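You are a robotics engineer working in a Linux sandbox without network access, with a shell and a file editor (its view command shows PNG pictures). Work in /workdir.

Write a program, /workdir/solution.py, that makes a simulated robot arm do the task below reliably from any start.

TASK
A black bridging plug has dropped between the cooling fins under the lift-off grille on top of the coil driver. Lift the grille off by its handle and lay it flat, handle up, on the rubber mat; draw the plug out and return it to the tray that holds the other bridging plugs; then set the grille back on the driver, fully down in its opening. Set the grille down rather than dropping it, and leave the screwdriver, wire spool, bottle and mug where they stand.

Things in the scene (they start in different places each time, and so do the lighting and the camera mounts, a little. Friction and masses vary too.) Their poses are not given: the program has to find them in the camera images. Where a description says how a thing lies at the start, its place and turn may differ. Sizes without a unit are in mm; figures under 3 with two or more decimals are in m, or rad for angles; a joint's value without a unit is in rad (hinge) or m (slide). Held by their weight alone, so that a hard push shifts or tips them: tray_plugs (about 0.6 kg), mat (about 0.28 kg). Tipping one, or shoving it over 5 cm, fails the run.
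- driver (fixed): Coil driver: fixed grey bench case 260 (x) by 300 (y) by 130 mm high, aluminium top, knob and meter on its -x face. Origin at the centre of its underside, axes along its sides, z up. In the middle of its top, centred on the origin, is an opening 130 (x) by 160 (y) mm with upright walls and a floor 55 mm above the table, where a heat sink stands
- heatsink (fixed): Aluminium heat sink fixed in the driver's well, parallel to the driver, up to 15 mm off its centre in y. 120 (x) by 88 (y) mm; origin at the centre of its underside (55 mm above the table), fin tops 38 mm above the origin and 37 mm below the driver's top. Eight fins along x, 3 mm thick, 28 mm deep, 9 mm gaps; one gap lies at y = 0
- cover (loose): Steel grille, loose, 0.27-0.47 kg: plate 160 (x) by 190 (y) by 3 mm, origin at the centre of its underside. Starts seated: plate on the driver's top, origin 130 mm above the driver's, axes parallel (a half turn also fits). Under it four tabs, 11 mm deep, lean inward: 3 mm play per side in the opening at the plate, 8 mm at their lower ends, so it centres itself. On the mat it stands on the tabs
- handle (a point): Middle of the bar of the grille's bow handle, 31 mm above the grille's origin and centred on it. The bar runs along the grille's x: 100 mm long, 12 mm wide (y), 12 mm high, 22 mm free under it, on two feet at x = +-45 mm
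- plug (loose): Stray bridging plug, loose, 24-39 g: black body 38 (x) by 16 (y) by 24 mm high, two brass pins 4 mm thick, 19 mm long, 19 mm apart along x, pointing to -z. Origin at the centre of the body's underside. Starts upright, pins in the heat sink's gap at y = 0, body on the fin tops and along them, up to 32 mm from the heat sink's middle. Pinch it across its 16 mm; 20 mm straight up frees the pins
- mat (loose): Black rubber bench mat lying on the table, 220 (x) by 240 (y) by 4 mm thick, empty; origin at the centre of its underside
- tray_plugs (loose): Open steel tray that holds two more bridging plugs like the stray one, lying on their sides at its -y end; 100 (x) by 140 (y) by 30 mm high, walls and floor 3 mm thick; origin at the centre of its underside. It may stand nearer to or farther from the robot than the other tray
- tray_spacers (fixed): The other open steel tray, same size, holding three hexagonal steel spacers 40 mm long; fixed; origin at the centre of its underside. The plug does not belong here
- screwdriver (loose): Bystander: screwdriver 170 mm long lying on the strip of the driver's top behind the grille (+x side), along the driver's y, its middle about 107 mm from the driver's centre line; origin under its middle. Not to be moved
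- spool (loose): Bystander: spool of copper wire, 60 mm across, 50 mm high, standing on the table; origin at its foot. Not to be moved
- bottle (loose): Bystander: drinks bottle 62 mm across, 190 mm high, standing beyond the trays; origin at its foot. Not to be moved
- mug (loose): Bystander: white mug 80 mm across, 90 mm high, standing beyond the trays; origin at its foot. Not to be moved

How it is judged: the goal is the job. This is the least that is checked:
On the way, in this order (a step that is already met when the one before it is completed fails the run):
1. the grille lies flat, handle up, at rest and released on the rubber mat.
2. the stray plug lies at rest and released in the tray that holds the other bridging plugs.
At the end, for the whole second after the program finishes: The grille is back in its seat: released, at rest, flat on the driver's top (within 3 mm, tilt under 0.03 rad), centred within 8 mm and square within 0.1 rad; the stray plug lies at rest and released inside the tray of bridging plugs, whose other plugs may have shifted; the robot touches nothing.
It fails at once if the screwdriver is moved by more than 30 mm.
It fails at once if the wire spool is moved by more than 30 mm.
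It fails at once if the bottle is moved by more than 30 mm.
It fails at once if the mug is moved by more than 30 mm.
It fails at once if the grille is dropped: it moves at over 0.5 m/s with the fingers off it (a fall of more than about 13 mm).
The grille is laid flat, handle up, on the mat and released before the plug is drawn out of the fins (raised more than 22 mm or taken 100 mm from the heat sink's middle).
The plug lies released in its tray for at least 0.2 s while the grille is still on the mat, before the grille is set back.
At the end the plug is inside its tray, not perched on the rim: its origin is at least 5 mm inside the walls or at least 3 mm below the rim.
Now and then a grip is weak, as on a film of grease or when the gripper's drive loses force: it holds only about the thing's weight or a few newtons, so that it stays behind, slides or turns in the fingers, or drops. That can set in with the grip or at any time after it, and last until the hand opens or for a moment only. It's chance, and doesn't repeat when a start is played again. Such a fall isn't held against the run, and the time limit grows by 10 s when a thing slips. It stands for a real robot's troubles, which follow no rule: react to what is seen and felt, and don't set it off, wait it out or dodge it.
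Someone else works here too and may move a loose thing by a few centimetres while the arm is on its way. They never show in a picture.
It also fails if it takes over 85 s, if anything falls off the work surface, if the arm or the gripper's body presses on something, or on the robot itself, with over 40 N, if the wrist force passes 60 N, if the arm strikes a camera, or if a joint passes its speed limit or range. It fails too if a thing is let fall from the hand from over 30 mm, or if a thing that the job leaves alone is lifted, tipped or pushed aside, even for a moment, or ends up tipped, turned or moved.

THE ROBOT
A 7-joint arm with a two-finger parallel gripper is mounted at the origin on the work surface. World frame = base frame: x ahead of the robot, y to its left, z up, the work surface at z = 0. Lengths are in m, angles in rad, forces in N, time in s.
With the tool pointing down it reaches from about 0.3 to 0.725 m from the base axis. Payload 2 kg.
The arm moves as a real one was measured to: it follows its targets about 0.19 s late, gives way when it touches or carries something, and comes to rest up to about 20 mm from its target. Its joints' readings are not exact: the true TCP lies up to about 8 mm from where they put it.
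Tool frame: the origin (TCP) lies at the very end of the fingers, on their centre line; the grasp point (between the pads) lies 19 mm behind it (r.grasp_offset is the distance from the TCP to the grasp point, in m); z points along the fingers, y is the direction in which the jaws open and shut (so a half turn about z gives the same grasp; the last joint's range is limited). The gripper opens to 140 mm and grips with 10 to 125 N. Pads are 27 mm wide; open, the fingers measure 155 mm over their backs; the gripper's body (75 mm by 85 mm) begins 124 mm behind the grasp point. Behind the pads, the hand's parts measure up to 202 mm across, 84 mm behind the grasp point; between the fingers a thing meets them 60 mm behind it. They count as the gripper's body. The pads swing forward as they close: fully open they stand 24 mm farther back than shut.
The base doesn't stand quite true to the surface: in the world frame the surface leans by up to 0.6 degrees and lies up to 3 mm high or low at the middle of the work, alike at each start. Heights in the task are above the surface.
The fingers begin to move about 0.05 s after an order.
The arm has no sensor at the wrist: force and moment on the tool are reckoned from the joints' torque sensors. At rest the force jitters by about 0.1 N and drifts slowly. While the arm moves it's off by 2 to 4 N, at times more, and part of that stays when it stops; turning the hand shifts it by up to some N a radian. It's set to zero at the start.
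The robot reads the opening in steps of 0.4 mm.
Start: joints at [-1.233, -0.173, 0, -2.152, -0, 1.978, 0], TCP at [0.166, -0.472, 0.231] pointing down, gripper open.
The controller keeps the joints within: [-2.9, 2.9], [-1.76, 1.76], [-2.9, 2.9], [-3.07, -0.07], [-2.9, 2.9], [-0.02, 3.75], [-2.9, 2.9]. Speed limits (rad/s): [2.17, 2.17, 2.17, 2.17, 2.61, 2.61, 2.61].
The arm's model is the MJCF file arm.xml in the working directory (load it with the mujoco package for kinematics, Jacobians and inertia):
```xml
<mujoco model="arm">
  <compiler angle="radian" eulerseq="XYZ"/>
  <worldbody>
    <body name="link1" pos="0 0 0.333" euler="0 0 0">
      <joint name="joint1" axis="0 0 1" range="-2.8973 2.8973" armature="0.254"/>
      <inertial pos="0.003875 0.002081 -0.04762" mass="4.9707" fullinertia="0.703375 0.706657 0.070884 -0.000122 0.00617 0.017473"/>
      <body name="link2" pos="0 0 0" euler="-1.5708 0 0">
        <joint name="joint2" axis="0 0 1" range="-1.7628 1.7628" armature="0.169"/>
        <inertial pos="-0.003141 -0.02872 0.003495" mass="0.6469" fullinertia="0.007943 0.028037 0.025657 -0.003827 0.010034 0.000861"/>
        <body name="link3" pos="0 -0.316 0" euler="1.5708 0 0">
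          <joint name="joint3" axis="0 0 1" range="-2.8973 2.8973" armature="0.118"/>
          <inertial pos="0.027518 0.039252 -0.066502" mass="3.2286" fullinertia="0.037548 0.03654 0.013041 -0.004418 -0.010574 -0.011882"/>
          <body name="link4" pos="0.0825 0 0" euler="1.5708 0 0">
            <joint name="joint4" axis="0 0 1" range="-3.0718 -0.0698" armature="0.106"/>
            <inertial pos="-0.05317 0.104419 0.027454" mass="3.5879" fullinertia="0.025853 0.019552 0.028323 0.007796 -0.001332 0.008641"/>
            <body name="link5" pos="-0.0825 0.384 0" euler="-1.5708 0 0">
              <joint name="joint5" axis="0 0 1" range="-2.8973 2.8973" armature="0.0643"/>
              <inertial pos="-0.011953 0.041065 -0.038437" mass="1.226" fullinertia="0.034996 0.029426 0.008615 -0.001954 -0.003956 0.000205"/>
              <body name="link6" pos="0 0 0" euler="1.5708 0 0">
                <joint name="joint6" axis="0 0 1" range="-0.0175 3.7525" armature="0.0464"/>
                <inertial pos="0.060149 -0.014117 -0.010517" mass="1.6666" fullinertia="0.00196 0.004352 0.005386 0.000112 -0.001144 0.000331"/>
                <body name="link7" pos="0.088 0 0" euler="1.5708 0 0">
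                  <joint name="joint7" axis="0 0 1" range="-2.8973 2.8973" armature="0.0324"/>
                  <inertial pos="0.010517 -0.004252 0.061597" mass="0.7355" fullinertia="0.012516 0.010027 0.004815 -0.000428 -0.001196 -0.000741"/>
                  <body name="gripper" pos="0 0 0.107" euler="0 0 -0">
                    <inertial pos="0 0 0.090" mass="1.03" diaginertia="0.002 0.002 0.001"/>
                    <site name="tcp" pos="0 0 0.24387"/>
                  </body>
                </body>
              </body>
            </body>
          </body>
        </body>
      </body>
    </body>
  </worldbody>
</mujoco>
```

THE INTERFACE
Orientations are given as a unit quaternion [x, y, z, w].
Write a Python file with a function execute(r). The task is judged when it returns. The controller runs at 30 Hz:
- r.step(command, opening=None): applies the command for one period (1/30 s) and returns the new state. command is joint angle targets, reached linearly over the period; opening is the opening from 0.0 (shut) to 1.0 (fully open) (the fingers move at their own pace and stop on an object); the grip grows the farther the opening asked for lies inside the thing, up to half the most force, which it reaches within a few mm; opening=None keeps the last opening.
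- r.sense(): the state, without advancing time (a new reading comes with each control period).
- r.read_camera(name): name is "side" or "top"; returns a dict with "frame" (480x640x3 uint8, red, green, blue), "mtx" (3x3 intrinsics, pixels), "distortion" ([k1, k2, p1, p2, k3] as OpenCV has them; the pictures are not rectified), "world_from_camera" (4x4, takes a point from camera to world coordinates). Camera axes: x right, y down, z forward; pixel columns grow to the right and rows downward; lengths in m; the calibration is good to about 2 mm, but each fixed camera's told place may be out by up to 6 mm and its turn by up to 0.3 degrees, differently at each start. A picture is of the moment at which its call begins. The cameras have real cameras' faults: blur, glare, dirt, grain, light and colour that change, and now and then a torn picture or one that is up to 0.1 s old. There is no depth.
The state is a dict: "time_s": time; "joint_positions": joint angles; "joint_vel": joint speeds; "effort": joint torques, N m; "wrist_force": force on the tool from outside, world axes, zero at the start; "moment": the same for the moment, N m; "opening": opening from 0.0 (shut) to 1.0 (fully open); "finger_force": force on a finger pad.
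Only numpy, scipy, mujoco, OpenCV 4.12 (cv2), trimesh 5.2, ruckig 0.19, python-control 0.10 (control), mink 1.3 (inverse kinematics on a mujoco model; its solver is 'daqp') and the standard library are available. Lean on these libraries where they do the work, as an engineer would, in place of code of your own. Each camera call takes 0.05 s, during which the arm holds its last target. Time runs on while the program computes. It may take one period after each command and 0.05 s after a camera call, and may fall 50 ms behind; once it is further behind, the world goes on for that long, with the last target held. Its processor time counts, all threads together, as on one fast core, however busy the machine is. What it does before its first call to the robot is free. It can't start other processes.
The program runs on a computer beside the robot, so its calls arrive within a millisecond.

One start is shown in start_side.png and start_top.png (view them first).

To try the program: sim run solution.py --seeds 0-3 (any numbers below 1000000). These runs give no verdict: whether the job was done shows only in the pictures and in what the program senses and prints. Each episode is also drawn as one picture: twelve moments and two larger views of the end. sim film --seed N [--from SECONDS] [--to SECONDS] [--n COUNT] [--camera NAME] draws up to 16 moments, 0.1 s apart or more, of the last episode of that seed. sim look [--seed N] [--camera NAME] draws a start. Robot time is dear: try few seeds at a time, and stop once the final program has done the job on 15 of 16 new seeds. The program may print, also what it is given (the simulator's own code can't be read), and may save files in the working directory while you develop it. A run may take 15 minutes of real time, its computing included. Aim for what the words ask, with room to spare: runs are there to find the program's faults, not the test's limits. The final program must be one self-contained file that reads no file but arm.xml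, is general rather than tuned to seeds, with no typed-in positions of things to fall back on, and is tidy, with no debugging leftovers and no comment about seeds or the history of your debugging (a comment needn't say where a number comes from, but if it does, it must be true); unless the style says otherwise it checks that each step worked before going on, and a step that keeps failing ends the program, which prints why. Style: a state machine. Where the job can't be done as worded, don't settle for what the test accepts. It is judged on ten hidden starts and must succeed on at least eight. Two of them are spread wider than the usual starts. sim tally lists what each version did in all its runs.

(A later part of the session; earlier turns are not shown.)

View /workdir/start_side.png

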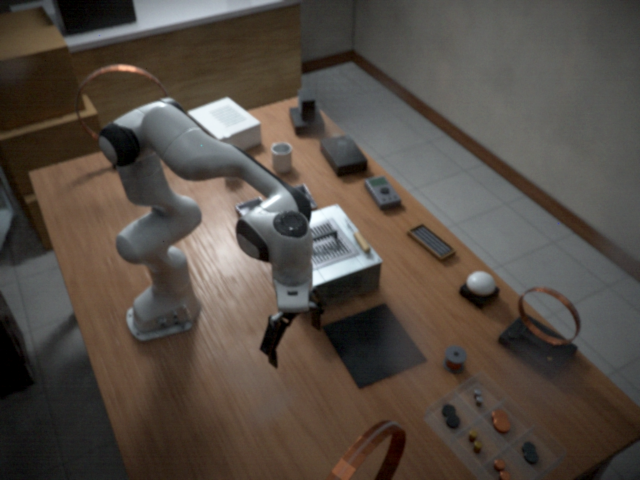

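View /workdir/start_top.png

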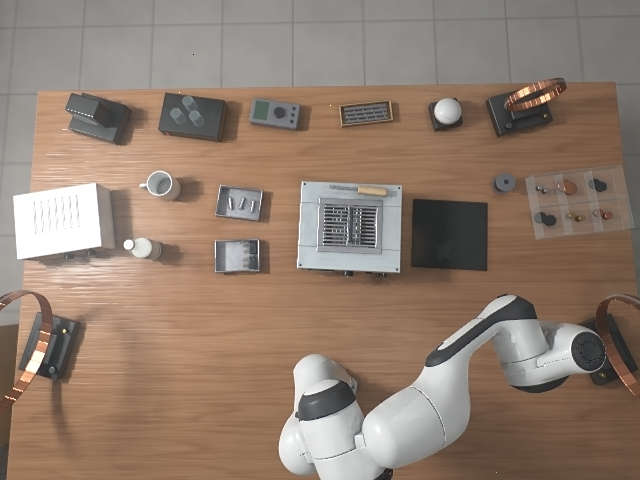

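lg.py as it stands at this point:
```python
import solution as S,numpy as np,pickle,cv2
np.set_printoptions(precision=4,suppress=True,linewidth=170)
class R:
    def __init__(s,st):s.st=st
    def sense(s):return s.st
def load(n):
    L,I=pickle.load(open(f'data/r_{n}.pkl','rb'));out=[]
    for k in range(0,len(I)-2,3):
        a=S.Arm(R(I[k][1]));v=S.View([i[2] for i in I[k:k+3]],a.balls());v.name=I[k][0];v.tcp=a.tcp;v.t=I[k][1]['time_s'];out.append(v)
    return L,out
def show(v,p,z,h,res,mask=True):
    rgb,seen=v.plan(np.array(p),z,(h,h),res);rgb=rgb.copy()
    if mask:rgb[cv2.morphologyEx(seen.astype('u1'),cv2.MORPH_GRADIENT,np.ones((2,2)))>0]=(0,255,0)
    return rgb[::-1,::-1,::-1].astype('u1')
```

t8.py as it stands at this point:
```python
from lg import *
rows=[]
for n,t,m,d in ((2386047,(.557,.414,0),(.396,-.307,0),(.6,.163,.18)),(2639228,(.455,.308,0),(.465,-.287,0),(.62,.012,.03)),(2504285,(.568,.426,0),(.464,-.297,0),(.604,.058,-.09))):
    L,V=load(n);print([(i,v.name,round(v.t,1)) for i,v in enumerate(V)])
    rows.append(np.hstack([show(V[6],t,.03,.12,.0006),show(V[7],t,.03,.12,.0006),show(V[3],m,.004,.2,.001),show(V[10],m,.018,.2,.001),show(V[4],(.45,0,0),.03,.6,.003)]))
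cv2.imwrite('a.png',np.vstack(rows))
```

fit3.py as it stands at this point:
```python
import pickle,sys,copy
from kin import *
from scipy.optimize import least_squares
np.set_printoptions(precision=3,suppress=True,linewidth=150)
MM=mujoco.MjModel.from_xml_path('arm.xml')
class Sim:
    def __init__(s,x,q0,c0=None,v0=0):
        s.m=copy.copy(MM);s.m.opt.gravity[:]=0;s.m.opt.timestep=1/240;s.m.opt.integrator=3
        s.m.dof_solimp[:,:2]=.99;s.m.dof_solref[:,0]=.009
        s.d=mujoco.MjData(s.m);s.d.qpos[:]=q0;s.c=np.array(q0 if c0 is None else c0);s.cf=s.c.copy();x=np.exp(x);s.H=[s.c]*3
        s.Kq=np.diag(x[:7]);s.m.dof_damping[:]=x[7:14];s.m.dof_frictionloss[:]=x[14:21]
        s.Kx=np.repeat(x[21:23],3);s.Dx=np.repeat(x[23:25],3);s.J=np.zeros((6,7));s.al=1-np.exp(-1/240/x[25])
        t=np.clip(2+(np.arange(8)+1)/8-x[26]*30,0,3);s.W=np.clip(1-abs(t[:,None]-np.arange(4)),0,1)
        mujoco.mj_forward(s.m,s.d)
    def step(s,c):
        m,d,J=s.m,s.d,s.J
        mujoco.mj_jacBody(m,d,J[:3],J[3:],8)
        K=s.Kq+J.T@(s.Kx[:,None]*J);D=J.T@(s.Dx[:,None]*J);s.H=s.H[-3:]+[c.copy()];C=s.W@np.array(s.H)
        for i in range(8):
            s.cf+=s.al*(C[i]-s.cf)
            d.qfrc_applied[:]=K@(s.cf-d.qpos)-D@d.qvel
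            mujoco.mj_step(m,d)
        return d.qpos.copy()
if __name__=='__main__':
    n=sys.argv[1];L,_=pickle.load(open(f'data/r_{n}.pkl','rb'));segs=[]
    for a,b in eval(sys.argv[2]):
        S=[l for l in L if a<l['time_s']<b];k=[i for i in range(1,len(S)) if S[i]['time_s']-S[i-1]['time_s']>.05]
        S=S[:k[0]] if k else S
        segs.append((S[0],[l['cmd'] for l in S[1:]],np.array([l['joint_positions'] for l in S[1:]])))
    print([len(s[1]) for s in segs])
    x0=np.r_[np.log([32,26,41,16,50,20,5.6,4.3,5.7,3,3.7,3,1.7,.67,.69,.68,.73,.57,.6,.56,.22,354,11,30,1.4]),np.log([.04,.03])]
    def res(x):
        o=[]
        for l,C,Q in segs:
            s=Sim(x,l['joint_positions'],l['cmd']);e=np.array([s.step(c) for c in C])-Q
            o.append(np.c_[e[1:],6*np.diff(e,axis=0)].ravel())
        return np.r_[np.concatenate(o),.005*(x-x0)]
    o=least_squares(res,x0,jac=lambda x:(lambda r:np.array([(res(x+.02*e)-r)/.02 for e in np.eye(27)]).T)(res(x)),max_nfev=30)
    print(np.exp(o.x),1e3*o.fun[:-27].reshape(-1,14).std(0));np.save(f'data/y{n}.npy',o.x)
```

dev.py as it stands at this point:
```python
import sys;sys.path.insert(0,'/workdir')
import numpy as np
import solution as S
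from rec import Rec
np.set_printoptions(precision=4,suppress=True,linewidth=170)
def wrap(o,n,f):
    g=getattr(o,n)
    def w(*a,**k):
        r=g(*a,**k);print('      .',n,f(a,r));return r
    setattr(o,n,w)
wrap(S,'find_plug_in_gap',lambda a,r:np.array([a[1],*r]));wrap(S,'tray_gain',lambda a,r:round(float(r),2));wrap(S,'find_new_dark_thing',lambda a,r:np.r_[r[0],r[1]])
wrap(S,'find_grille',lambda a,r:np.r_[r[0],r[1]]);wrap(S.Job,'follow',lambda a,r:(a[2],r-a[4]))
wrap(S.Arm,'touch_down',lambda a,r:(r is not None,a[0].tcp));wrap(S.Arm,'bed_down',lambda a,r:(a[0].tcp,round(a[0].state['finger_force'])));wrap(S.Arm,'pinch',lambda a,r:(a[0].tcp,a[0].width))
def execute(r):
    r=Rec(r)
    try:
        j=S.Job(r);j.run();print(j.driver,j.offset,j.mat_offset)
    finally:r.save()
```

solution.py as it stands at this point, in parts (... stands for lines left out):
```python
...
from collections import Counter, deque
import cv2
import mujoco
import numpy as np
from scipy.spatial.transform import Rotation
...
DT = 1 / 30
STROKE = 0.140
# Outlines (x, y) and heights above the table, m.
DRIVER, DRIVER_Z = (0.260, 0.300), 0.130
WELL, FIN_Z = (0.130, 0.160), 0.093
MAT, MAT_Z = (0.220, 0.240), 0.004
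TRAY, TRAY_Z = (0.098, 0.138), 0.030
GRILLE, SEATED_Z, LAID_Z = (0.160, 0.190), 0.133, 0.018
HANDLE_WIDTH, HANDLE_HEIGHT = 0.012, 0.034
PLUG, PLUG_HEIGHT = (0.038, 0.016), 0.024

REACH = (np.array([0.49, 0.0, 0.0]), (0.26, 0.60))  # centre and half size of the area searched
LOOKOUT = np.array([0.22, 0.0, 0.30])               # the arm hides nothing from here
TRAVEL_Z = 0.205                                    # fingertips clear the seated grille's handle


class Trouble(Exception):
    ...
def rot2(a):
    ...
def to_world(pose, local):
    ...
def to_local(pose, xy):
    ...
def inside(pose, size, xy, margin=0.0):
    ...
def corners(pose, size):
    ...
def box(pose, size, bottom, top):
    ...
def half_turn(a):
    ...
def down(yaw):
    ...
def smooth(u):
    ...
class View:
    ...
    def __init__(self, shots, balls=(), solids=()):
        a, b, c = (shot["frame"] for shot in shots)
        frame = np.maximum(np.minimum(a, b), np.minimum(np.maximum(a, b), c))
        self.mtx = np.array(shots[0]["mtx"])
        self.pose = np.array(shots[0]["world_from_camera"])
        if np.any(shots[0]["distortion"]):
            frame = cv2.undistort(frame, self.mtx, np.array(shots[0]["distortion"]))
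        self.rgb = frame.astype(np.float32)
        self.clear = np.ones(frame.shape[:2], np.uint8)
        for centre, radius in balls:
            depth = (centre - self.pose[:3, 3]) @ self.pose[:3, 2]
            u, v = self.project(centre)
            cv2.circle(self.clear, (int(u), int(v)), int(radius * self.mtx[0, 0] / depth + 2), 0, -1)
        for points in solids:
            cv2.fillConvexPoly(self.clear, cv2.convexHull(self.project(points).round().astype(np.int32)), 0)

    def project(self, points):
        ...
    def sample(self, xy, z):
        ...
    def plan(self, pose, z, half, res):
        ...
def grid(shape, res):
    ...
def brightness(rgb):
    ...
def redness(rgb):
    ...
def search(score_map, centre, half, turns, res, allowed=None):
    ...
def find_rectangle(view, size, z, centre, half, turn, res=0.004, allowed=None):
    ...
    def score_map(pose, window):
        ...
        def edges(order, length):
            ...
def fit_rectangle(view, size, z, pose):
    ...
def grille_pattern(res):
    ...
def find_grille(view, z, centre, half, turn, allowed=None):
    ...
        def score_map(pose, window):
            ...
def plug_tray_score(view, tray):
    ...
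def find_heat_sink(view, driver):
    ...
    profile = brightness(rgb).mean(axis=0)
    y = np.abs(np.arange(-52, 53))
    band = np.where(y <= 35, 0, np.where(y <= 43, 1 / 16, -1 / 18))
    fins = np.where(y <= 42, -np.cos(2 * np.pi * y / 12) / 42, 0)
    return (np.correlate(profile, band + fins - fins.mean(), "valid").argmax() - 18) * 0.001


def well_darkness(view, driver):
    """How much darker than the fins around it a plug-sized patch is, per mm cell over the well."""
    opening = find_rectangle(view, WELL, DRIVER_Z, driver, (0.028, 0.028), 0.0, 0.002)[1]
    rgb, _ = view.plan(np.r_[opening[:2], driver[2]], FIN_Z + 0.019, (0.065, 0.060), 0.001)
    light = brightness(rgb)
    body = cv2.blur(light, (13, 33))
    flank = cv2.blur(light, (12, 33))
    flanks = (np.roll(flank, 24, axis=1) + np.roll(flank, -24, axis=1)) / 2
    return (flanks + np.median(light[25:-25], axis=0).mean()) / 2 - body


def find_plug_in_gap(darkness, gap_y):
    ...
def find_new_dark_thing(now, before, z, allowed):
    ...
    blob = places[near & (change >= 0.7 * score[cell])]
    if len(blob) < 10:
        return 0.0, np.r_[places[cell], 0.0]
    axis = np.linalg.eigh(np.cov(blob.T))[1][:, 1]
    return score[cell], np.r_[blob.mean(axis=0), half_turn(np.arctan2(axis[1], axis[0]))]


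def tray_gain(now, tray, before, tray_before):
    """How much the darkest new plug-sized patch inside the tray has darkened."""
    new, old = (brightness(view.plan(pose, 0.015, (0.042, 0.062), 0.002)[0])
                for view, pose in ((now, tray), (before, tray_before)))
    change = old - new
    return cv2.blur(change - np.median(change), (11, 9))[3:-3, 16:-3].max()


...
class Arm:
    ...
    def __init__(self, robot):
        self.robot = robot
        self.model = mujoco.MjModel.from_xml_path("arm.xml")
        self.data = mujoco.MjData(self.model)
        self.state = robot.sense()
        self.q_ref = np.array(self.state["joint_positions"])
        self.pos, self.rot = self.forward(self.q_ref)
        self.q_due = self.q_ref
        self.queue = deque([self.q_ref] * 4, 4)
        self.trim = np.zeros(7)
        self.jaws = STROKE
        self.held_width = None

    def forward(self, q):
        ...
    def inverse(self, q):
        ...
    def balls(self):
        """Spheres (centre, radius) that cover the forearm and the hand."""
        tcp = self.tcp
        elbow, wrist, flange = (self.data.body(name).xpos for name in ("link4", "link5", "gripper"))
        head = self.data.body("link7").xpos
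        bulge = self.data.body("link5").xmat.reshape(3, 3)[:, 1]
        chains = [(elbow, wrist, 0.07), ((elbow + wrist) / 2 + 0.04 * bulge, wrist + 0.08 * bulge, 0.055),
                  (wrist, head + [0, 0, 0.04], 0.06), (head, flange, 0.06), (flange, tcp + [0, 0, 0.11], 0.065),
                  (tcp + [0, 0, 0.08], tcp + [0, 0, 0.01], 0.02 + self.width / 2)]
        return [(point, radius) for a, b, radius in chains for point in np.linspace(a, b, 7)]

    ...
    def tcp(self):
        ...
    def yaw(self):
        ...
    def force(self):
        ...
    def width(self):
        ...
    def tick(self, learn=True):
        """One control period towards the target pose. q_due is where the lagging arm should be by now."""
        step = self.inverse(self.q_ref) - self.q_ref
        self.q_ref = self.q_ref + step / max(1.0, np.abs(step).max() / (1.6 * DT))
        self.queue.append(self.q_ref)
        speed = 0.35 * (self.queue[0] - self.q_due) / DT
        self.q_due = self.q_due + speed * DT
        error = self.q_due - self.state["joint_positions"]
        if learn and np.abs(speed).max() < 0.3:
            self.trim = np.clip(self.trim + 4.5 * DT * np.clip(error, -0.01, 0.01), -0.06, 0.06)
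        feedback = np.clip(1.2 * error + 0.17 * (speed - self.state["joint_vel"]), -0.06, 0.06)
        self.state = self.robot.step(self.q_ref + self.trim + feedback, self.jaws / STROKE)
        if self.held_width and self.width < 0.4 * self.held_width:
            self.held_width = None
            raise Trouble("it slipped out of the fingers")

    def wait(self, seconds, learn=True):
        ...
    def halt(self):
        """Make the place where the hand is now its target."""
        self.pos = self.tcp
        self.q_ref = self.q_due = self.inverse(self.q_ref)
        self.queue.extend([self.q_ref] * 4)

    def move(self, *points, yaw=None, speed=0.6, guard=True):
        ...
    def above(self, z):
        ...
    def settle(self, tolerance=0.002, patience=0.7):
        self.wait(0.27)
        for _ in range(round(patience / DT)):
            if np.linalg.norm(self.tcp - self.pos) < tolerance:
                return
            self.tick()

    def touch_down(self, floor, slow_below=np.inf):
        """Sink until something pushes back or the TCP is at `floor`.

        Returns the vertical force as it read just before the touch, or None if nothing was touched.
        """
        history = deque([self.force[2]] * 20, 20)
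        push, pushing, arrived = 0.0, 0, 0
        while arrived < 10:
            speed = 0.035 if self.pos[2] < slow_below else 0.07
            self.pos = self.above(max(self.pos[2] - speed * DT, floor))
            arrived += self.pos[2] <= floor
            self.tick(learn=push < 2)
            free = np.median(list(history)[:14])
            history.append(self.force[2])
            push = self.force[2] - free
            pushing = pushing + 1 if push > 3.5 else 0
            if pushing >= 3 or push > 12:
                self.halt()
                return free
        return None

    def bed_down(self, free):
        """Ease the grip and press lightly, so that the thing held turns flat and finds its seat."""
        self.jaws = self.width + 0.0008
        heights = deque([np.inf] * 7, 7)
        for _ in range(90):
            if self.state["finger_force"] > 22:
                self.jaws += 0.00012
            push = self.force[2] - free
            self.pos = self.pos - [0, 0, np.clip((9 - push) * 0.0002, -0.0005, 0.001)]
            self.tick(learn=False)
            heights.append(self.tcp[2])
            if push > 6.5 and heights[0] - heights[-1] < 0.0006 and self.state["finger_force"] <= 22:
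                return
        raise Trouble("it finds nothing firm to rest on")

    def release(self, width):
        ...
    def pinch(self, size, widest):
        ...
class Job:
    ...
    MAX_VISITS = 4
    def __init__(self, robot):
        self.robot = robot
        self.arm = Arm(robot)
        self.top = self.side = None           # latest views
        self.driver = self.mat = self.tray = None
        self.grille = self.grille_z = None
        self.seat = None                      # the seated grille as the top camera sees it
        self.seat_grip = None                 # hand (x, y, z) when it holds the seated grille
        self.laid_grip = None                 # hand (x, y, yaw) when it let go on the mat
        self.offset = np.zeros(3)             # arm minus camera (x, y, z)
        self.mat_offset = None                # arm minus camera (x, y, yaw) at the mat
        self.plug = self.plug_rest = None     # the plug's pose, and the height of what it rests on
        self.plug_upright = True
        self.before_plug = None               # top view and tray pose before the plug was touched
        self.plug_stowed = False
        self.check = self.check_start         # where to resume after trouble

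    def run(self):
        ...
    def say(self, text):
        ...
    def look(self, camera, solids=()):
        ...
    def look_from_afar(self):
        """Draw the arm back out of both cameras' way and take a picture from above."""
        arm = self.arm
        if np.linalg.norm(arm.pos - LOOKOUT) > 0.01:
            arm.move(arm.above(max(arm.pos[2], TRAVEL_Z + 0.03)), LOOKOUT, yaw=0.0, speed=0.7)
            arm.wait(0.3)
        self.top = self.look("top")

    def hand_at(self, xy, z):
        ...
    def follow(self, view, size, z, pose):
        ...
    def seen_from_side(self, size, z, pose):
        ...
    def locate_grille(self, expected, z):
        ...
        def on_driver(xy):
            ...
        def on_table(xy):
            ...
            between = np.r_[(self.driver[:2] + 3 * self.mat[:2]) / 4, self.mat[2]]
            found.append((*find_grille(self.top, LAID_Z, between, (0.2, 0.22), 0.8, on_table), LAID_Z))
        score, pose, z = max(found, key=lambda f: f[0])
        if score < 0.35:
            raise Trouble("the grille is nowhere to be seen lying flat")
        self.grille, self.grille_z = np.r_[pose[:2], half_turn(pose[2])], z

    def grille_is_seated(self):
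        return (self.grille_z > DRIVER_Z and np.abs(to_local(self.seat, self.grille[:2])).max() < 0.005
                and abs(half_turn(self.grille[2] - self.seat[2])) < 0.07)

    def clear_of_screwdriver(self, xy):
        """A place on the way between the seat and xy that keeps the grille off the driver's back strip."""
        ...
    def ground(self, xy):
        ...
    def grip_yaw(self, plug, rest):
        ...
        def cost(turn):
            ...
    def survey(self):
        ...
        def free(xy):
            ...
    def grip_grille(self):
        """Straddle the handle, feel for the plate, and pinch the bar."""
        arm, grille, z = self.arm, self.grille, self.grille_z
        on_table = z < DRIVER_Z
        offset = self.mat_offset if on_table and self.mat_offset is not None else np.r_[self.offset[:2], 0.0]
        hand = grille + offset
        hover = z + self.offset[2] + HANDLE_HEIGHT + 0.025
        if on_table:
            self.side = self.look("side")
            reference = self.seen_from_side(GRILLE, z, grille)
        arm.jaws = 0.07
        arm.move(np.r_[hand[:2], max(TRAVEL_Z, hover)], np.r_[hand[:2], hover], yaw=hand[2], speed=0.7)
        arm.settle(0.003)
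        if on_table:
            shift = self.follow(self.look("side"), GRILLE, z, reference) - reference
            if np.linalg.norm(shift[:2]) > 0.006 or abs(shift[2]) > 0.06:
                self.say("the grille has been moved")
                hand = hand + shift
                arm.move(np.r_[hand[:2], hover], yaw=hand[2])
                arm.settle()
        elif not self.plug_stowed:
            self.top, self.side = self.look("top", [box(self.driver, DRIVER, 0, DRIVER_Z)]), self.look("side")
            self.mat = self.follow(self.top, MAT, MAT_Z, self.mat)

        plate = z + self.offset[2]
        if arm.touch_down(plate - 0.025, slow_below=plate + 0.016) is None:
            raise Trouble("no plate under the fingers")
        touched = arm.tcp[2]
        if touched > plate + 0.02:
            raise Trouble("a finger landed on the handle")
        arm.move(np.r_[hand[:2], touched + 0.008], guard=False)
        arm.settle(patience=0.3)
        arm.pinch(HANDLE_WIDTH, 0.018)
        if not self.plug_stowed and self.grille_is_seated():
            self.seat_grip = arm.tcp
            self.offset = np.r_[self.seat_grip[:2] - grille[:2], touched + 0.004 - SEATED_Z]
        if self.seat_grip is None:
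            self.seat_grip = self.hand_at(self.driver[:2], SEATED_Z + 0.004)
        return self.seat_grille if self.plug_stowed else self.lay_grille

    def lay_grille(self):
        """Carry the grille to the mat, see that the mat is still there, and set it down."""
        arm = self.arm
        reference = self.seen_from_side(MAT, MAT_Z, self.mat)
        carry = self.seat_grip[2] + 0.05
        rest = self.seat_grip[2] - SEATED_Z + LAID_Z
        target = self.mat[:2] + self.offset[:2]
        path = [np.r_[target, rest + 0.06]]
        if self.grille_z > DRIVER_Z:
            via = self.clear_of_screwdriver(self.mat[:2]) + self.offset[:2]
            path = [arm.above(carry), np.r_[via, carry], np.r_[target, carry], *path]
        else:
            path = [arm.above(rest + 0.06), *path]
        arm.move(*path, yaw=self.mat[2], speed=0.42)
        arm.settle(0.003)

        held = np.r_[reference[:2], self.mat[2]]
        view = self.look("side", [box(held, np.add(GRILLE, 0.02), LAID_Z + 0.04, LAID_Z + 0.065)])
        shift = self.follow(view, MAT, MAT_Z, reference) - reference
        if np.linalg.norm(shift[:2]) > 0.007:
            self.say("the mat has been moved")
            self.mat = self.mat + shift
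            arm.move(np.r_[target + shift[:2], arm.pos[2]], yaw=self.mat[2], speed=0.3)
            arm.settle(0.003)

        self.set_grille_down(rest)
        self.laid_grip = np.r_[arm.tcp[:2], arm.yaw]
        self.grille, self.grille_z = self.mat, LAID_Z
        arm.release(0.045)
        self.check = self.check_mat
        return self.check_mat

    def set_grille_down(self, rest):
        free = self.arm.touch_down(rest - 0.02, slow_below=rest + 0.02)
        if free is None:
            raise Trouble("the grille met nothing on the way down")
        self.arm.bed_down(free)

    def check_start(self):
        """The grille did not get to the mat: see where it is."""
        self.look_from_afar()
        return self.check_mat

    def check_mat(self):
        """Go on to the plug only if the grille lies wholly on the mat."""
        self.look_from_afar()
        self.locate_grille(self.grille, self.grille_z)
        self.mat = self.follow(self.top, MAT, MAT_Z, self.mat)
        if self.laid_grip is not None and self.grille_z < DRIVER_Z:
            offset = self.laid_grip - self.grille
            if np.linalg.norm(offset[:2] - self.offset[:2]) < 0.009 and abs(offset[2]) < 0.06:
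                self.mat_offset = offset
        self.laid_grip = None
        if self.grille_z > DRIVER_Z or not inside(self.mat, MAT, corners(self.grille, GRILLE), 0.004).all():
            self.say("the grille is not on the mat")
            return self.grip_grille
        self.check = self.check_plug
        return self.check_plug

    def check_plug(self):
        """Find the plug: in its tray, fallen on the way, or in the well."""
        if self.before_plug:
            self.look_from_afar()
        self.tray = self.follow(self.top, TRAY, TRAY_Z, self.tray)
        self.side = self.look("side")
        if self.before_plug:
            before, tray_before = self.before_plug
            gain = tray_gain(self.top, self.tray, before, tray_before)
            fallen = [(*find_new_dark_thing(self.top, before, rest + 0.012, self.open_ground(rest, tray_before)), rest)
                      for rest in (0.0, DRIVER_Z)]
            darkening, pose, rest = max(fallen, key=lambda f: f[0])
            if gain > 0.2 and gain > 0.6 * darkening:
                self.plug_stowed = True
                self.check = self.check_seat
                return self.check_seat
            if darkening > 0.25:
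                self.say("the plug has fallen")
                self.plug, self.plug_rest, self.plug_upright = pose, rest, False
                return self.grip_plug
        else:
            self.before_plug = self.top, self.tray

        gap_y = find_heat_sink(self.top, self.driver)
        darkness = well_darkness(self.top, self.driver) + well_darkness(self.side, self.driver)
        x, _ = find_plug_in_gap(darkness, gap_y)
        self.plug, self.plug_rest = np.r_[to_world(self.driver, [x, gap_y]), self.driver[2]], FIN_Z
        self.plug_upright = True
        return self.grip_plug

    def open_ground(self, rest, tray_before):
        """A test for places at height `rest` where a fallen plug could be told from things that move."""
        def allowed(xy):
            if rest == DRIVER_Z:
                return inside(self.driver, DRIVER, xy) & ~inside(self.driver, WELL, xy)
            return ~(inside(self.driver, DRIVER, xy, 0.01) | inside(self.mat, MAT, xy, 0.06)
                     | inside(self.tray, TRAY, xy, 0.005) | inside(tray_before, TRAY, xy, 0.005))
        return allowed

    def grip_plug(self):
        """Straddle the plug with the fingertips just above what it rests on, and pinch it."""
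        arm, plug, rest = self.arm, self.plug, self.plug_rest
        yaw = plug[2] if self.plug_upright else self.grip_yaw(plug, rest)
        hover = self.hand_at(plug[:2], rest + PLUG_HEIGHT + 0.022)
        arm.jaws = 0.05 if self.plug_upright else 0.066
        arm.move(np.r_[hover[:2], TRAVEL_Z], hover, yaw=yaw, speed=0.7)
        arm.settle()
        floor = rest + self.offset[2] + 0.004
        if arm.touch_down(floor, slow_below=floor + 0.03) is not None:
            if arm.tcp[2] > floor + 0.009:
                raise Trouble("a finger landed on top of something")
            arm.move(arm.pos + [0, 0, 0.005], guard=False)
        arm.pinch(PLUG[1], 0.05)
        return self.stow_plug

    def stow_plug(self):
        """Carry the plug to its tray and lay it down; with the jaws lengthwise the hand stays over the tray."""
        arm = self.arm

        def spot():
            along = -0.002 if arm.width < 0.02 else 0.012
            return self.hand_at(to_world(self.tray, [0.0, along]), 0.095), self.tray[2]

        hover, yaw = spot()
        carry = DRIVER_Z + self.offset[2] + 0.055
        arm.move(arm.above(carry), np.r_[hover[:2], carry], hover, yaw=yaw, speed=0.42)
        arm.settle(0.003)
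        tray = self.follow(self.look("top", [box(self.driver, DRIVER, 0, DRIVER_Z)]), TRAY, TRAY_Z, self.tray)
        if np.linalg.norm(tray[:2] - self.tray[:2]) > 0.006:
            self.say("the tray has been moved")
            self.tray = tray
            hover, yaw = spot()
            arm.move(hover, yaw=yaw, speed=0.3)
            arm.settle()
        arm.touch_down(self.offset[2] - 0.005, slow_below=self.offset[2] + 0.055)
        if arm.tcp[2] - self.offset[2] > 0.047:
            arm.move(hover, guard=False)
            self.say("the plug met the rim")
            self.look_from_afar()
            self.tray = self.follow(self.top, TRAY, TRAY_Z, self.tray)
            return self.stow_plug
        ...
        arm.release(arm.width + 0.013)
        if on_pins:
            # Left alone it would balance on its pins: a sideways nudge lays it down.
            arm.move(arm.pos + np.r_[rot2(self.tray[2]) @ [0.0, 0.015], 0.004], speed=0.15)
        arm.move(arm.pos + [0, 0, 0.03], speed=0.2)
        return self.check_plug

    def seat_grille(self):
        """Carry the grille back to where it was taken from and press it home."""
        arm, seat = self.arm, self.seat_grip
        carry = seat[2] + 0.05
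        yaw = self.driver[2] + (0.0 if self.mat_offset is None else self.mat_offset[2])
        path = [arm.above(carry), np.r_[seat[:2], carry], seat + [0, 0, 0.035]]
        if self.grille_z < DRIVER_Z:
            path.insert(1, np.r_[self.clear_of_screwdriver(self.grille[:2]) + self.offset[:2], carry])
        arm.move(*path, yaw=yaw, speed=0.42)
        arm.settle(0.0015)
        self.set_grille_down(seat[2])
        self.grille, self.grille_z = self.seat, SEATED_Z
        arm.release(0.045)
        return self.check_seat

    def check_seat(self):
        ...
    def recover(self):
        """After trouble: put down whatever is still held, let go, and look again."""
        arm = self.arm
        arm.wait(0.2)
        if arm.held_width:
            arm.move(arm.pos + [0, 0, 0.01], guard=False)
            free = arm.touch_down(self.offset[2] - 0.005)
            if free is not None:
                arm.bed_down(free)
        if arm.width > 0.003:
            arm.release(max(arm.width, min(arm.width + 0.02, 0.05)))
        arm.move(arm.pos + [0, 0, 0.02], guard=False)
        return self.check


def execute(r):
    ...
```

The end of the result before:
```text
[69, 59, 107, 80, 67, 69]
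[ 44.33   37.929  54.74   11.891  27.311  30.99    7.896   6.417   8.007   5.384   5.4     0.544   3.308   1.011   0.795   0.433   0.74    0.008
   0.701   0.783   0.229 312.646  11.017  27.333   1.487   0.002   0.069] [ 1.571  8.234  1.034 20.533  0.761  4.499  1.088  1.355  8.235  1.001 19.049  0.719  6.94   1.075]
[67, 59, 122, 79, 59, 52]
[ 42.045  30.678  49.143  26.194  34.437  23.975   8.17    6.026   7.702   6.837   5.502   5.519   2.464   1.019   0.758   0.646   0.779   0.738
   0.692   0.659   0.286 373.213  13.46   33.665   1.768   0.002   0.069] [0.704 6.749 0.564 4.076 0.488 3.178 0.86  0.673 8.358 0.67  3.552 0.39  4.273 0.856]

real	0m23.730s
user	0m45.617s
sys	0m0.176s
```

```bash
cd /workdir; sed -i 's/s.H=\[s.c\]\*3/s.H=[s.c]*5/; s/t=np.clip(2+(np.arange(8)+1)\/8-x\[26\]\*30,0,3)/t=np.clip(4+(np.arange(8)+1)\/8-x[26]*30,0,5)/; s/np.arange(4)),0,1)/np.arange(6)),0,1)/; s/s.H\[-3:\]/s.H[-5:]/; s/np.log(\[32,26.*\]),np.log(\[.04,.03\])\]/np.log([40,30,50,25,35,25,10,4,6,5,5,3,2,1,.7,.7,.7,.7,.6,.6,.28,400,15,37,2]),np.log([.004,.07])]/; s/\.005\*(x-x0)/.02*(x-x0)/' fit3.py
python - <<'E'
s=open('/workdir/fit3.py').read()
s=s.replace("e=np.array([s.step(c) for c in C])-Q","s.d.qvel[:]=l['joint_vel'];e=np.array([s.step(c) for c in C])-Q")
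open('/workdir/fit3.py','w').write(s)
E
export OMP_NUM_THREADS=1; (python fit3.py 2386047 "((0,3.6),(15.5,19.4),(20.1,22.4),(28.7,31))" & python fit3.py 2639228 "((0,3.3),(14.2,18.5),(19.1,21.8),(27.1,29.4))"; wait)
```

```text
[67, 122, 79, 52]
[ 42.346  35.472  58.491  21.959  32.185  24.093   8.087   6.291   8.029   5.21    5.09    3.034   2.372   0.988   0.816   0.732   0.887   0.771
   0.649   0.63    0.287 346.67   12.817  29.536   1.712   0.004   0.066] [0.97  5.944 0.688 2.27  0.166 2.252 0.947 1.026 6.224 0.715 2.466 0.246 2.332 1.507]
[76, 108, 67, 52]
[ 42.216  35.653  51.087  20.642  30.766  23.148   8.273   6.091   7.935   5.148   5.106   2.679   2.229   1.035   0.812   0.604   0.765   0.61
   0.621   0.658   0.28  350.839  13.139  30.93    1.763   0.003   0.066] [1.002 5.932 0.631 2.535 0.338 1.967 0.907 1.003 5.97  0.555 2.554 0.271 2.221 1.39 ]
```

```bash
cd /workdir; cat > t3.py <<'E'
from fit3 import *
import collections,itertools
from multiprocessing import Pool
x=np.load('data/y2639228.npy')
q0=np.array([-1.233,-0.173,0,-2.152,0,1.978,0])
q=q0.copy();p=np.r_[fk(q)[0],-1.233];SEG=[]
for t,T,lin in (([.45,-.3,.25,0],1.6,0),([.6,0,.2,.2],1.3,0),([.6,0,.14,.2],.55,0),([.6,.006,.14,.2],.25,0),([.6,.006,.09,.2],1.4,1),([.6,.006,.19,.2],.7,0),([.45,.36,.19,0],1.7,0),([.45,.36,.09,0],.8,0),([.45,.36,.03,0],1.2,1),([.45,.36,.038,0],.25,0)):
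    a=p.copy();n=int(T*30);Q=[]
    for i in range(n+14):
        u=min(1,(i+1)/n);u=u if lin else u**3*(10-15*u+6*u*u);p=a+(np.array(t)-a)*u;q=ik(p[:3],down(p[3]),q);Q.append(q)
    SEG.append((Q,(t-a)[:3]/np.linalg.norm((t-a)[:3]),p[:3],lin))
def run(kp,kd,ki,nd,tau,x):
    s=Sim(x,q0);q=q0.copy();H=collections.deque([q0]*(nd+1),nd+1);I=np.zeros(7);qm=q0.copy();out=[];ov=[];lat=[];A=[]
    for Q,dd,t,lin in SEG:
        o=0;m=0
        for qr in Q:
            H.append(qr);sp=(H[0]-qm)*tau*30;qm=qm+sp/30;e=qm-q
            if np.abs(sp).max()<.3:I=np.clip(I+ki*np.clip(e,-.01,.01)/30,-.06,.06)
            q=s.step(qr+I+np.clip(kp*e+kd*(sp-s.d.qvel),-.06,.06));P=fk(q)[0];o=max(o,(P-t)@dd);A.append(P)
            if lin:m=max(m,np.linalg.norm((P-t)[:2]))
        out.append(np.linalg.norm(P-t));ov.append(o);lat.append(m)
    return np.array([np.mean(out),np.max(out),np.mean(ov),np.max(ov),max(lat),np.abs(np.diff(A,3,axis=0)).mean()*10])*1e3
xs=[x,x+np.r_[np.zeros(14),np.full(7,.3),np.zeros(6)],x+np.r_[np.zeros(14),np.full(7,-.3),np.zeros(5),.2]]
def f(a):return a,np.array([run(*a,y) for y in xs]).mean(0)
G=list(itertools.product((0,.3,.5,.8,1.2),(0,.04,.08,.12,.17),(1.5,3,4.5),(3,4),(.3,.42)))
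R=Pool(4).map(f,G)
for a,r in sorted(R,key=lambda z:z[1]@[2,.5,1,.3,.5,2])[:14]:print(a,r)
print(f((1.2,.17,4.5,3,.35)),f((1,0,4,6,1)),f((0,0,0,3,.3)))
E
OMP_NUM_THREADS=1 python t3.py
```

```text
(1.2, 0.12, 1.5, 4, 0.3) [1.385 2.942 1.01  4.091 2.231 1.11 ]
(0.8, 0.12, 1.5, 4, 0.3) [1.77  3.636 1.067 3.209 2.63  0.852]
(1.2, 0.12, 3, 4, 0.3) [1.637 2.957 1.21  4.136 2.664 1.109]
(1.2, 0.08, 1.5, 4, 0.3) [1.587 4.616 1.309 6.333 1.776 0.788]
(1.2, 0.12, 1.5, 3, 0.3) [1.488 2.84  1.535 5.877 2.276 1.193]
(0.8, 0.12, 1.5, 3, 0.3) [1.871 3.545 1.407 4.226 2.641 0.903]
(1.2, 0.12, 4.5, 4, 0.3) [1.746 3.215 1.471 4.278 2.947 1.033]
(0.8, 0.08, 1.5, 4, 0.3) [2.01  4.453 1.38  5.126 2.321 0.619]
(0.8, 0.12, 3, 4, 0.3) [2.091 3.843 1.357 3.149 3.434 0.831]
(0.5, 0.12, 1.5, 4, 0.3) [2.355 4.272 1.228 3.183 3.317 0.728]
(0.5, 0.08, 1.5, 4, 0.3) [2.329 4.434 1.5   4.128 3.212 0.538]
(0.8, 0.12, 4.5, 4, 0.3) [2.154 4.17  1.76  3.417 3.047 0.8  ]
(1.2, 0.12, 3, 3, 0.3) [1.683 2.979 1.87  5.909 2.962 1.177]
(0.5, 0.12, 1.5, 3, 0.3) [2.43  4.36  1.269 3.026 3.366 0.782]
((1.2, 0.17, 4.5, 3, 0.35), array([2.04 , 3.897, 3.047, 4.831, 4.778, 2.374])) ((1, 0, 4, 6, 1), array([ 5.342, 13.498,  5.26 , 14.388,  5.575,  0.832])) ((0, 0, 0, 3, 0.3), array([3.852, 6.646, 1.969, 6.347, 3.382, 0.371]))
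```

```bash
cd /workdir; python - <<'E'
s=open('solution.py').read()
def rp(a,b):
    global s
    assert s.count(a)==1,(s.count(a),a)
    s=s.replace(a,b)
def between(a,b,new):
    global s
    i=s.index(a);j=s.index(b,i);s=s[:i]+new+s[j:]
# control
rp("deque([self.q_ref] * 4, 4)","deque([self.q_ref] * 5, 5)")
rp("self.queue.extend([self.q_ref] * 4)","self.queue.extend([self.q_ref] * len(self.queue))")
rp("speed = 0.35 * (self.queue","speed = 0.3 * (self.queue")
rp("self.trim + 4.5 * DT","self.trim + 2.5 * DT")
rp("1.2 * error + 0.17 * (speed","error + 0.1 * (speed")
rp("self.wait(0.27)","self.wait(0.33)")
rp("(1.6 * DT)","(1.5 * DT)")
between("        history = deque([self.force[2]] * 20, 20)","    def bed_down",'''        forces, heights = deque([self.force[2]] * 20, 20), deque([np.inf] * 3, 3)
        speed, push, pushing, arrived, ticks = 0.0, 0.0, 0, 0, 0
        while arrived < 11:
            speed += np.clip((0.035 if self.pos[2] < slow_below else 0.07) - speed, -0.01, 0.01)
            self.pos = self.above(max(self.pos[2] - speed * DT, floor))
            arrived += self.pos[2] <= floor
            ticks += 1
            self.tick(learn=push < 2)
            free = np.median(list(forces)[:14])
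            forces.append(self.force[2])
            heights.append(self.tcp[2])
            push = self.force[2] - free
            pushing = pushing + 1 if push > 3.5 else 0
            stalled = ticks > 11 and heights[0] - heights[-1] < 0.0015
            if (pushing >= 3 and stalled) or push > 13:
                self.halt()
                return free
        return None

''')
# occlusion
rp("/ depth + 2), 0, -1)","/ depth + 1), 0, -1)")
between("        chains = [","        return [(point",'''        chains = [(elbow, wrist, 0.068), ((elbow + wrist) / 2 + 0.04 * bulge, wrist + 0.08 * bulge, 0.055),
                  (wrist, head + [0, 0, 0.04], 0.053), (head, flange, 0.05),
                  (flange, flange + self.rot.apply([0.04, 0.04, -0.03]), 0.045),
                  (flange, tcp + [0, 0, 0.1], 0.05), (tcp + [0, 0, 0.08], tcp + [0, 0, 0.01], 0.015 + self.width / 2)]
''')
# plug vision
between("def well_darkness","def tray_gain",'''def well_darkness(view, driver, z):
    """How much darker than the fins about it a plug-sized patch at height z is, per mm cell of the well."""
    opening = find_rectangle(view, WELL, DRIVER_Z, driver, (0.028, 0.028), 0.0, 0.002)[1]
    light = brightness(view.plan(np.r_[opening[:2], driver[2]], z, (0.065, 0.076), 0.001)[0])
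    patch = cv2.blur(light, (13, 33))
    darkness = ((patch[:, :-48] + patch[:, 48:]) / 4 - patch[:, 24:-24])[20:-20]
    return darkness - np.percentile(darkness[10:-10], 25, axis=0)


def find_new_dark_thing(now, before, z, allowed):
    """The plug-sized patch at height z that has turned darkest between two views: darkening, pose."""
    res = 0.002
    (new, seen), (old, _) = (view.plan(REACH[0], z, REACH[1], res) for view in (now, before))
    change = brightness(old) - brightness(new)
    not_shadow = cv2.blur(redness(new), (3, 3)) < np.maximum(0.6 * cv2.blur(redness(old), (3, 3)), 0.35)
    change = (change - cv2.blur(change, (61, 61))) * (seen & not_shadow)
    places = to_world(REACH[0], grid(change.shape, res))
    score = np.where(allowed(places), cv2.blur(change, (11, 11)), -np.inf)
    cell = np.unravel_index(score.argmax(), score.shape)
    near = np.linalg.norm(places - places[cell], axis=2) < 0.032
    blob = places[near & (change >= 0.7 * score[cell])]
    if score[cell] <= 0 or len(blob) < 10:
        return 0.0, np.r_[places[cell], 0.0]
    axis = np.linalg.eigh(np.cov(blob.T))[1][:, 1]
    return score[cell], np.r_[blob.mean(axis=0), half_turn(np.arctan2(axis[1], axis[0]))]


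def likeness(now, before, pose, size, z):
    """Correlation of the fine detail in two views of one place, where the arm does not hide it."""
    (new, seen), (old, _) = (view.plan(pose, z, np.divide(size, 2) + 0.012, 0.002) for view in (now, before))
    if seen.mean() < 0.1:
        return 1.0
    weight = seen.astype(np.float32)

    def detail(rgb):
        light = cv2.GaussianBlur(brightness(rgb), (0, 0), 1)
        return (light - cv2.blur(light * weight, (15, 15)) / (cv2.blur(weight, (15, 15)) + 1e-6))[seen]

    return np.corrcoef(detail(new), detail(old))[0, 1]


''')
rp("(11, 9))[3:-3, 16:-3].max()","(11, 9))[3:-3, 3:-3].max()")
rp("        self.plug_upright = True\n        self.before_plug","        self.missed = []                      # places where the fingers closed on nothing\n        self.let_go = None                    # where the hand last parted with something\n        self.before_plug")
rp("self.check = self.check_start  ","self.check = self.check_mat    ")
between("    def check_start","    def check_mat","")
rp("        self.check = self.check_mat\n        return self.check_mat","        return self.check_mat")
rp("self.driver = self.mat = self.tray = None","self.driver = self.mat = self.tray = self.other_tray = None")
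between("            if np.linalg.norm(shift[:2]) > 0.006 or abs","        elif not self.plug_stowed",'''            if np.linalg.norm(shift[:2]) > 0.009:
                raise Trouble("the grille has been moved")
''')
between("    def check_plug","    def seat_grille",'''    def check_plug(self):
        """Find the plug: in its tray, fallen on the way, or in the well."""
        self.look_from_afar()
        self.tray = self.follow(self.top, TRAY, TRAY_Z, self.tray)
        if self.before_plug is None:
            self.before_plug = self.top, self.tray
        if self.let_go is not None:
            before, tray_before = self.before_plug
            gain = tray_gain(self.top, self.tray, before, tray_before)
            darkening, pose, rest = max(
                ((*find_new_dark_thing(self.top, before, rest + 0.012, self.landing_ground(rest)), rest)
                 for rest in (0.0, DRIVER_Z)), key=lambda found: found[0])
            near_tray, over_tray = (inside(self.tray, TRAY, self.let_go, margin) for margin in (0.12, 0.0))
            if near_tray and gain > max(0.1 if over_tray else 0.25, 0.6 * darkening):
                self.plug_stowed = True
                self.check = self.check_seat
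                return self.check_seat
            if darkening > 0.2:
                self.say("the plug has fallen")
                self.plug, self.plug_rest = pose, rest
                return self.grip_plug
        self.plug, self.plug_rest = self.locate_plug_in_well(), FIN_Z
        return self.grip_plug

    def grip_plug(self):
        """Straddle the plug with the fingertips just above what it rests on, and pinch it."""
        arm, plug, rest = self.arm, self.plug, self.plug_rest
        yaw = plug[2] if rest == FIN_Z else self.grip_yaw(plug, rest)
        hover = self.hand_at(plug[:2], rest + PLUG_HEIGHT + 0.022)
        arm.jaws = 0.05 if self.let_go is None else 0.066
        arm.move(np.r_[hover[:2], TRAVEL_Z], hover, yaw=yaw, speed=0.7)
        arm.settle()
        floor = rest + self.offset[2] + 0.005
        if arm.touch_down(floor, slow_below=floor + 0.03) is not None:
            if arm.tcp[2] > floor + 0.009:
                raise Trouble("a finger landed on top of something")
            arm.move(arm.pos + [0, 0, 0.005], guard=False)
        try:
            arm.pinch(PLUG_WIDTH, 0.052)
        finally:
            if arm.width < 0.004:
                self.missed.append(plug[:2])
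        return self.stow_plug

    def stow_plug(self):
        """Carry the plug to its tray and lay it down; with the jaws lengthwise the hand stays over the tray."""
        arm, table = self.arm, self.offset[2]
        narrow = arm.width < 0.02
        hover = self.hand_at(to_world(self.tray, [0.0, 0.002 if narrow else 0.014]), 0.115)
        carry = table + DRIVER_Z + 0.055
        arm.move(arm.above(max(carry, arm.pos[2])), np.r_[hover[:2], carry], hover, yaw=self.tray[2], speed=0.42)
        arm.settle(0.003)
        if self.tray_doubts < 2 and likeness(self.look("top"), self.top, self.tray, TRAY, TRAY_Z) < 0.65:
            self.tray_doubts += 1
            self.say("the tray does not look where it was")
            return self.find_tray_again
        arm.touch_down(table - 0.005, slow_below=table + 0.06)
        if arm.tcp[2] - table > 0.047:
            self.say("the plug met the rim")
            return self.find_tray_again
        on_pins = narrow and arm.tcp[2] - table > 0.015
        self.let_go = arm.tcp[:2] - self.offset[:2]
        arm.release(arm.width + 0.013)
        if on_pins:
            # Left alone it would balance on its pins: a sideways nudge lays it down.
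            arm.move(arm.pos + np.r_[rot2(self.tray[2]) @ [0.0, 0.014], 0.004], speed=0.15)
        arm.move(arm.pos + [0, 0, 0.03], speed=0.2)
        return self.check_plug

    def find_tray_again(self):
        """With the plug still in the hand, stand back and see where the tray is now."""
        self.look_from_afar()
        self.tray = self.follow(self.top, TRAY, TRAY_Z, self.tray)
        return self.stow_plug

''')
rp("        self.plug_stowed = False\n","        self.tray_doubts = 0\n        self.plug_stowed = False\n")
rp("PLUG, PLUG_HEIGHT = (0.038, 0.016), 0.024","PLUG_WIDTH, PLUG_HEIGHT = 0.016, 0.024")
rp("    def grille_is_seated",'''    def locate_plug_in_well(self):
        """The darkest patch on the fins in both cameras; in the middle gap unless it has been handled."""
        gap_y = find_heat_sink(self.top, self.driver)
        darkness = (well_darkness(self.top, self.driver, FIN_Z + 0.020)
                    + well_darkness(self.look("side"), self.driver, FIN_Z + 0.012))
        local = grid(darkness.shape, 0.001)
        darkness = np.where(self.untried(to_world(self.driver, local)), darkness, -1.0)
        aside = np.abs(local[..., 1] - gap_y)
        regions = [(np.abs(local[..., 0]) < 0.0345) & (aside < 0.0015)]
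        if self.let_go is not None:
            regions.append((np.abs(local[..., 1]) < 0.036) & (aside < 0.034))
        best = [(darkness[region].max() - 0.1 * k, local[region][darkness[region].argmax()])
                for k, region in enumerate(regions)]
        return np.r_[to_world(self.driver, max(best, key=lambda b: b[0])[1]), self.driver[2]]

    def untried(self, xy):
        distances = np.linalg.norm(xy[..., None, :] - np.reshape(self.missed, (-1, 2)), axis=-1)
        return np.all(distances > 0.02, axis=-1)

    def landing_ground(self, rest):
        """A test for the places at height `rest` where a dropped plug may have come to lie."""
        def allowed(xy):
            near = (np.linalg.norm(xy - self.let_go, axis=-1) < 0.25) & self.untried(xy)
            if rest == DRIVER_Z:
                return near & inside(self.driver, DRIVER, xy) & ~inside(self.driver, WELL, xy)
            return near & ~(inside(self.driver, DRIVER, xy, 0.01) | inside(self.mat, MAT, xy, 0.04)
                            | inside(self.tray, TRAY, xy, 0.005))
        return allowed

    def grille_is_seated''')
rp('''        if np.linalg.norm(arm.pos - LOOKOUT) > 0.01:
            arm.move(arm.above(max(arm.pos[2], TRAVEL_Z + 0.03)), LOOKOUT, yaw=0.0, speed=0.7)
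            arm.wait(0.3)
        self.top = self.look("top")''','''        if np.linalg.norm(arm.pos - LOOKOUT) > 0.001:
            arm.move(arm.above(max(arm.pos[2], TRAVEL_Z + 0.03)), LOOKOUT, yaw=0.0, speed=0.6)
            arm.wait(0.4)
            self.top = self.look("top")''')
rp('''        arm.wait(0.2)
        if arm.held_width:''','''        if self.before_plug:
            self.let_go = arm.tcp[:2] - self.offset[:2]
        arm.wait(0.2)
        if arm.held_width:''')
open('solution.py','w').write(s)
d=open('dev.py').read()
d=d.replace("wrap(S,'find_plug_in_gap',lambda a,r:np.array([a[1],*r]));","wrap(S.Job,'locate_plug_in_well',lambda a,r:S.to_local(a[0].driver,r[:2]));wrap(S,'likeness',lambda a,r:round(r,2));")
open('dev.py','w').write(d)
E
cat > t8.py <<'E'
from lg import *
import matplotlib.pyplot as plt
f,a=plt.subplots(3,3,figsize=(15,11))
for r,(n,t,m,d) in enumerate(((2386047,(.557,.414,0.017),(.396,-.307,0),(.6023,.1634,.181)),(2639228,(.455,.308,0.06),(.465,-.287,0),(.6209,.012,.035)),(2504285,(.568,.426,-.025),(.464,-.297,0),(.604,.058,-.086)))):
    L,V=load(n);t=np.array(t);d=np.array(d);o=[]
    for sh in ((0,0),(.008,0),(.015,0),(-.02,0),(0,.015),(0,-.015),(0,.03),(0,-.03),(.02,.02)):
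        P=V[4].pose.copy();V[4].pose[:2,3]+=sh;o.append(S.likeness(V[6],V[4],t,S.TRAY,.03));V[4].pose=P
    print(np.round(o,2), S.tray_gain(V[7],t,V[4],t),S.tray_gain(V[0],t,V[4],t))
    A=S.well_darkness(V[4],d,.113);B=S.well_darkness(V[5],d,.105);print(S.find_heat_sink(V[4],d))
    for k,m in enumerate((A,B,A+B)):plt.colorbar(a[r,k].imshow(m,extent=(-52,52,45,-45)))
plt.tight_layout();plt.savefig('a.png',dpi=70)
E
python t8.py
```

View /workdir/a.png

```text
[ 0.95  0.04 -0.02  0.21  0.59  0.67  0.2   0.42  0.31] 0.6797145 0.0112691885
-0.002
[ 0.94  0.8   0.72  0.59 -0.19  0.26 -0.19  0.45 -0.04] 0.7405664 0.0037000973
-0.003
[ 0.98  0.43  0.57  0.53 -0.04  0.27  0.36  0.37 -0.32] 0.4836836 0.030717382
-0.004
```

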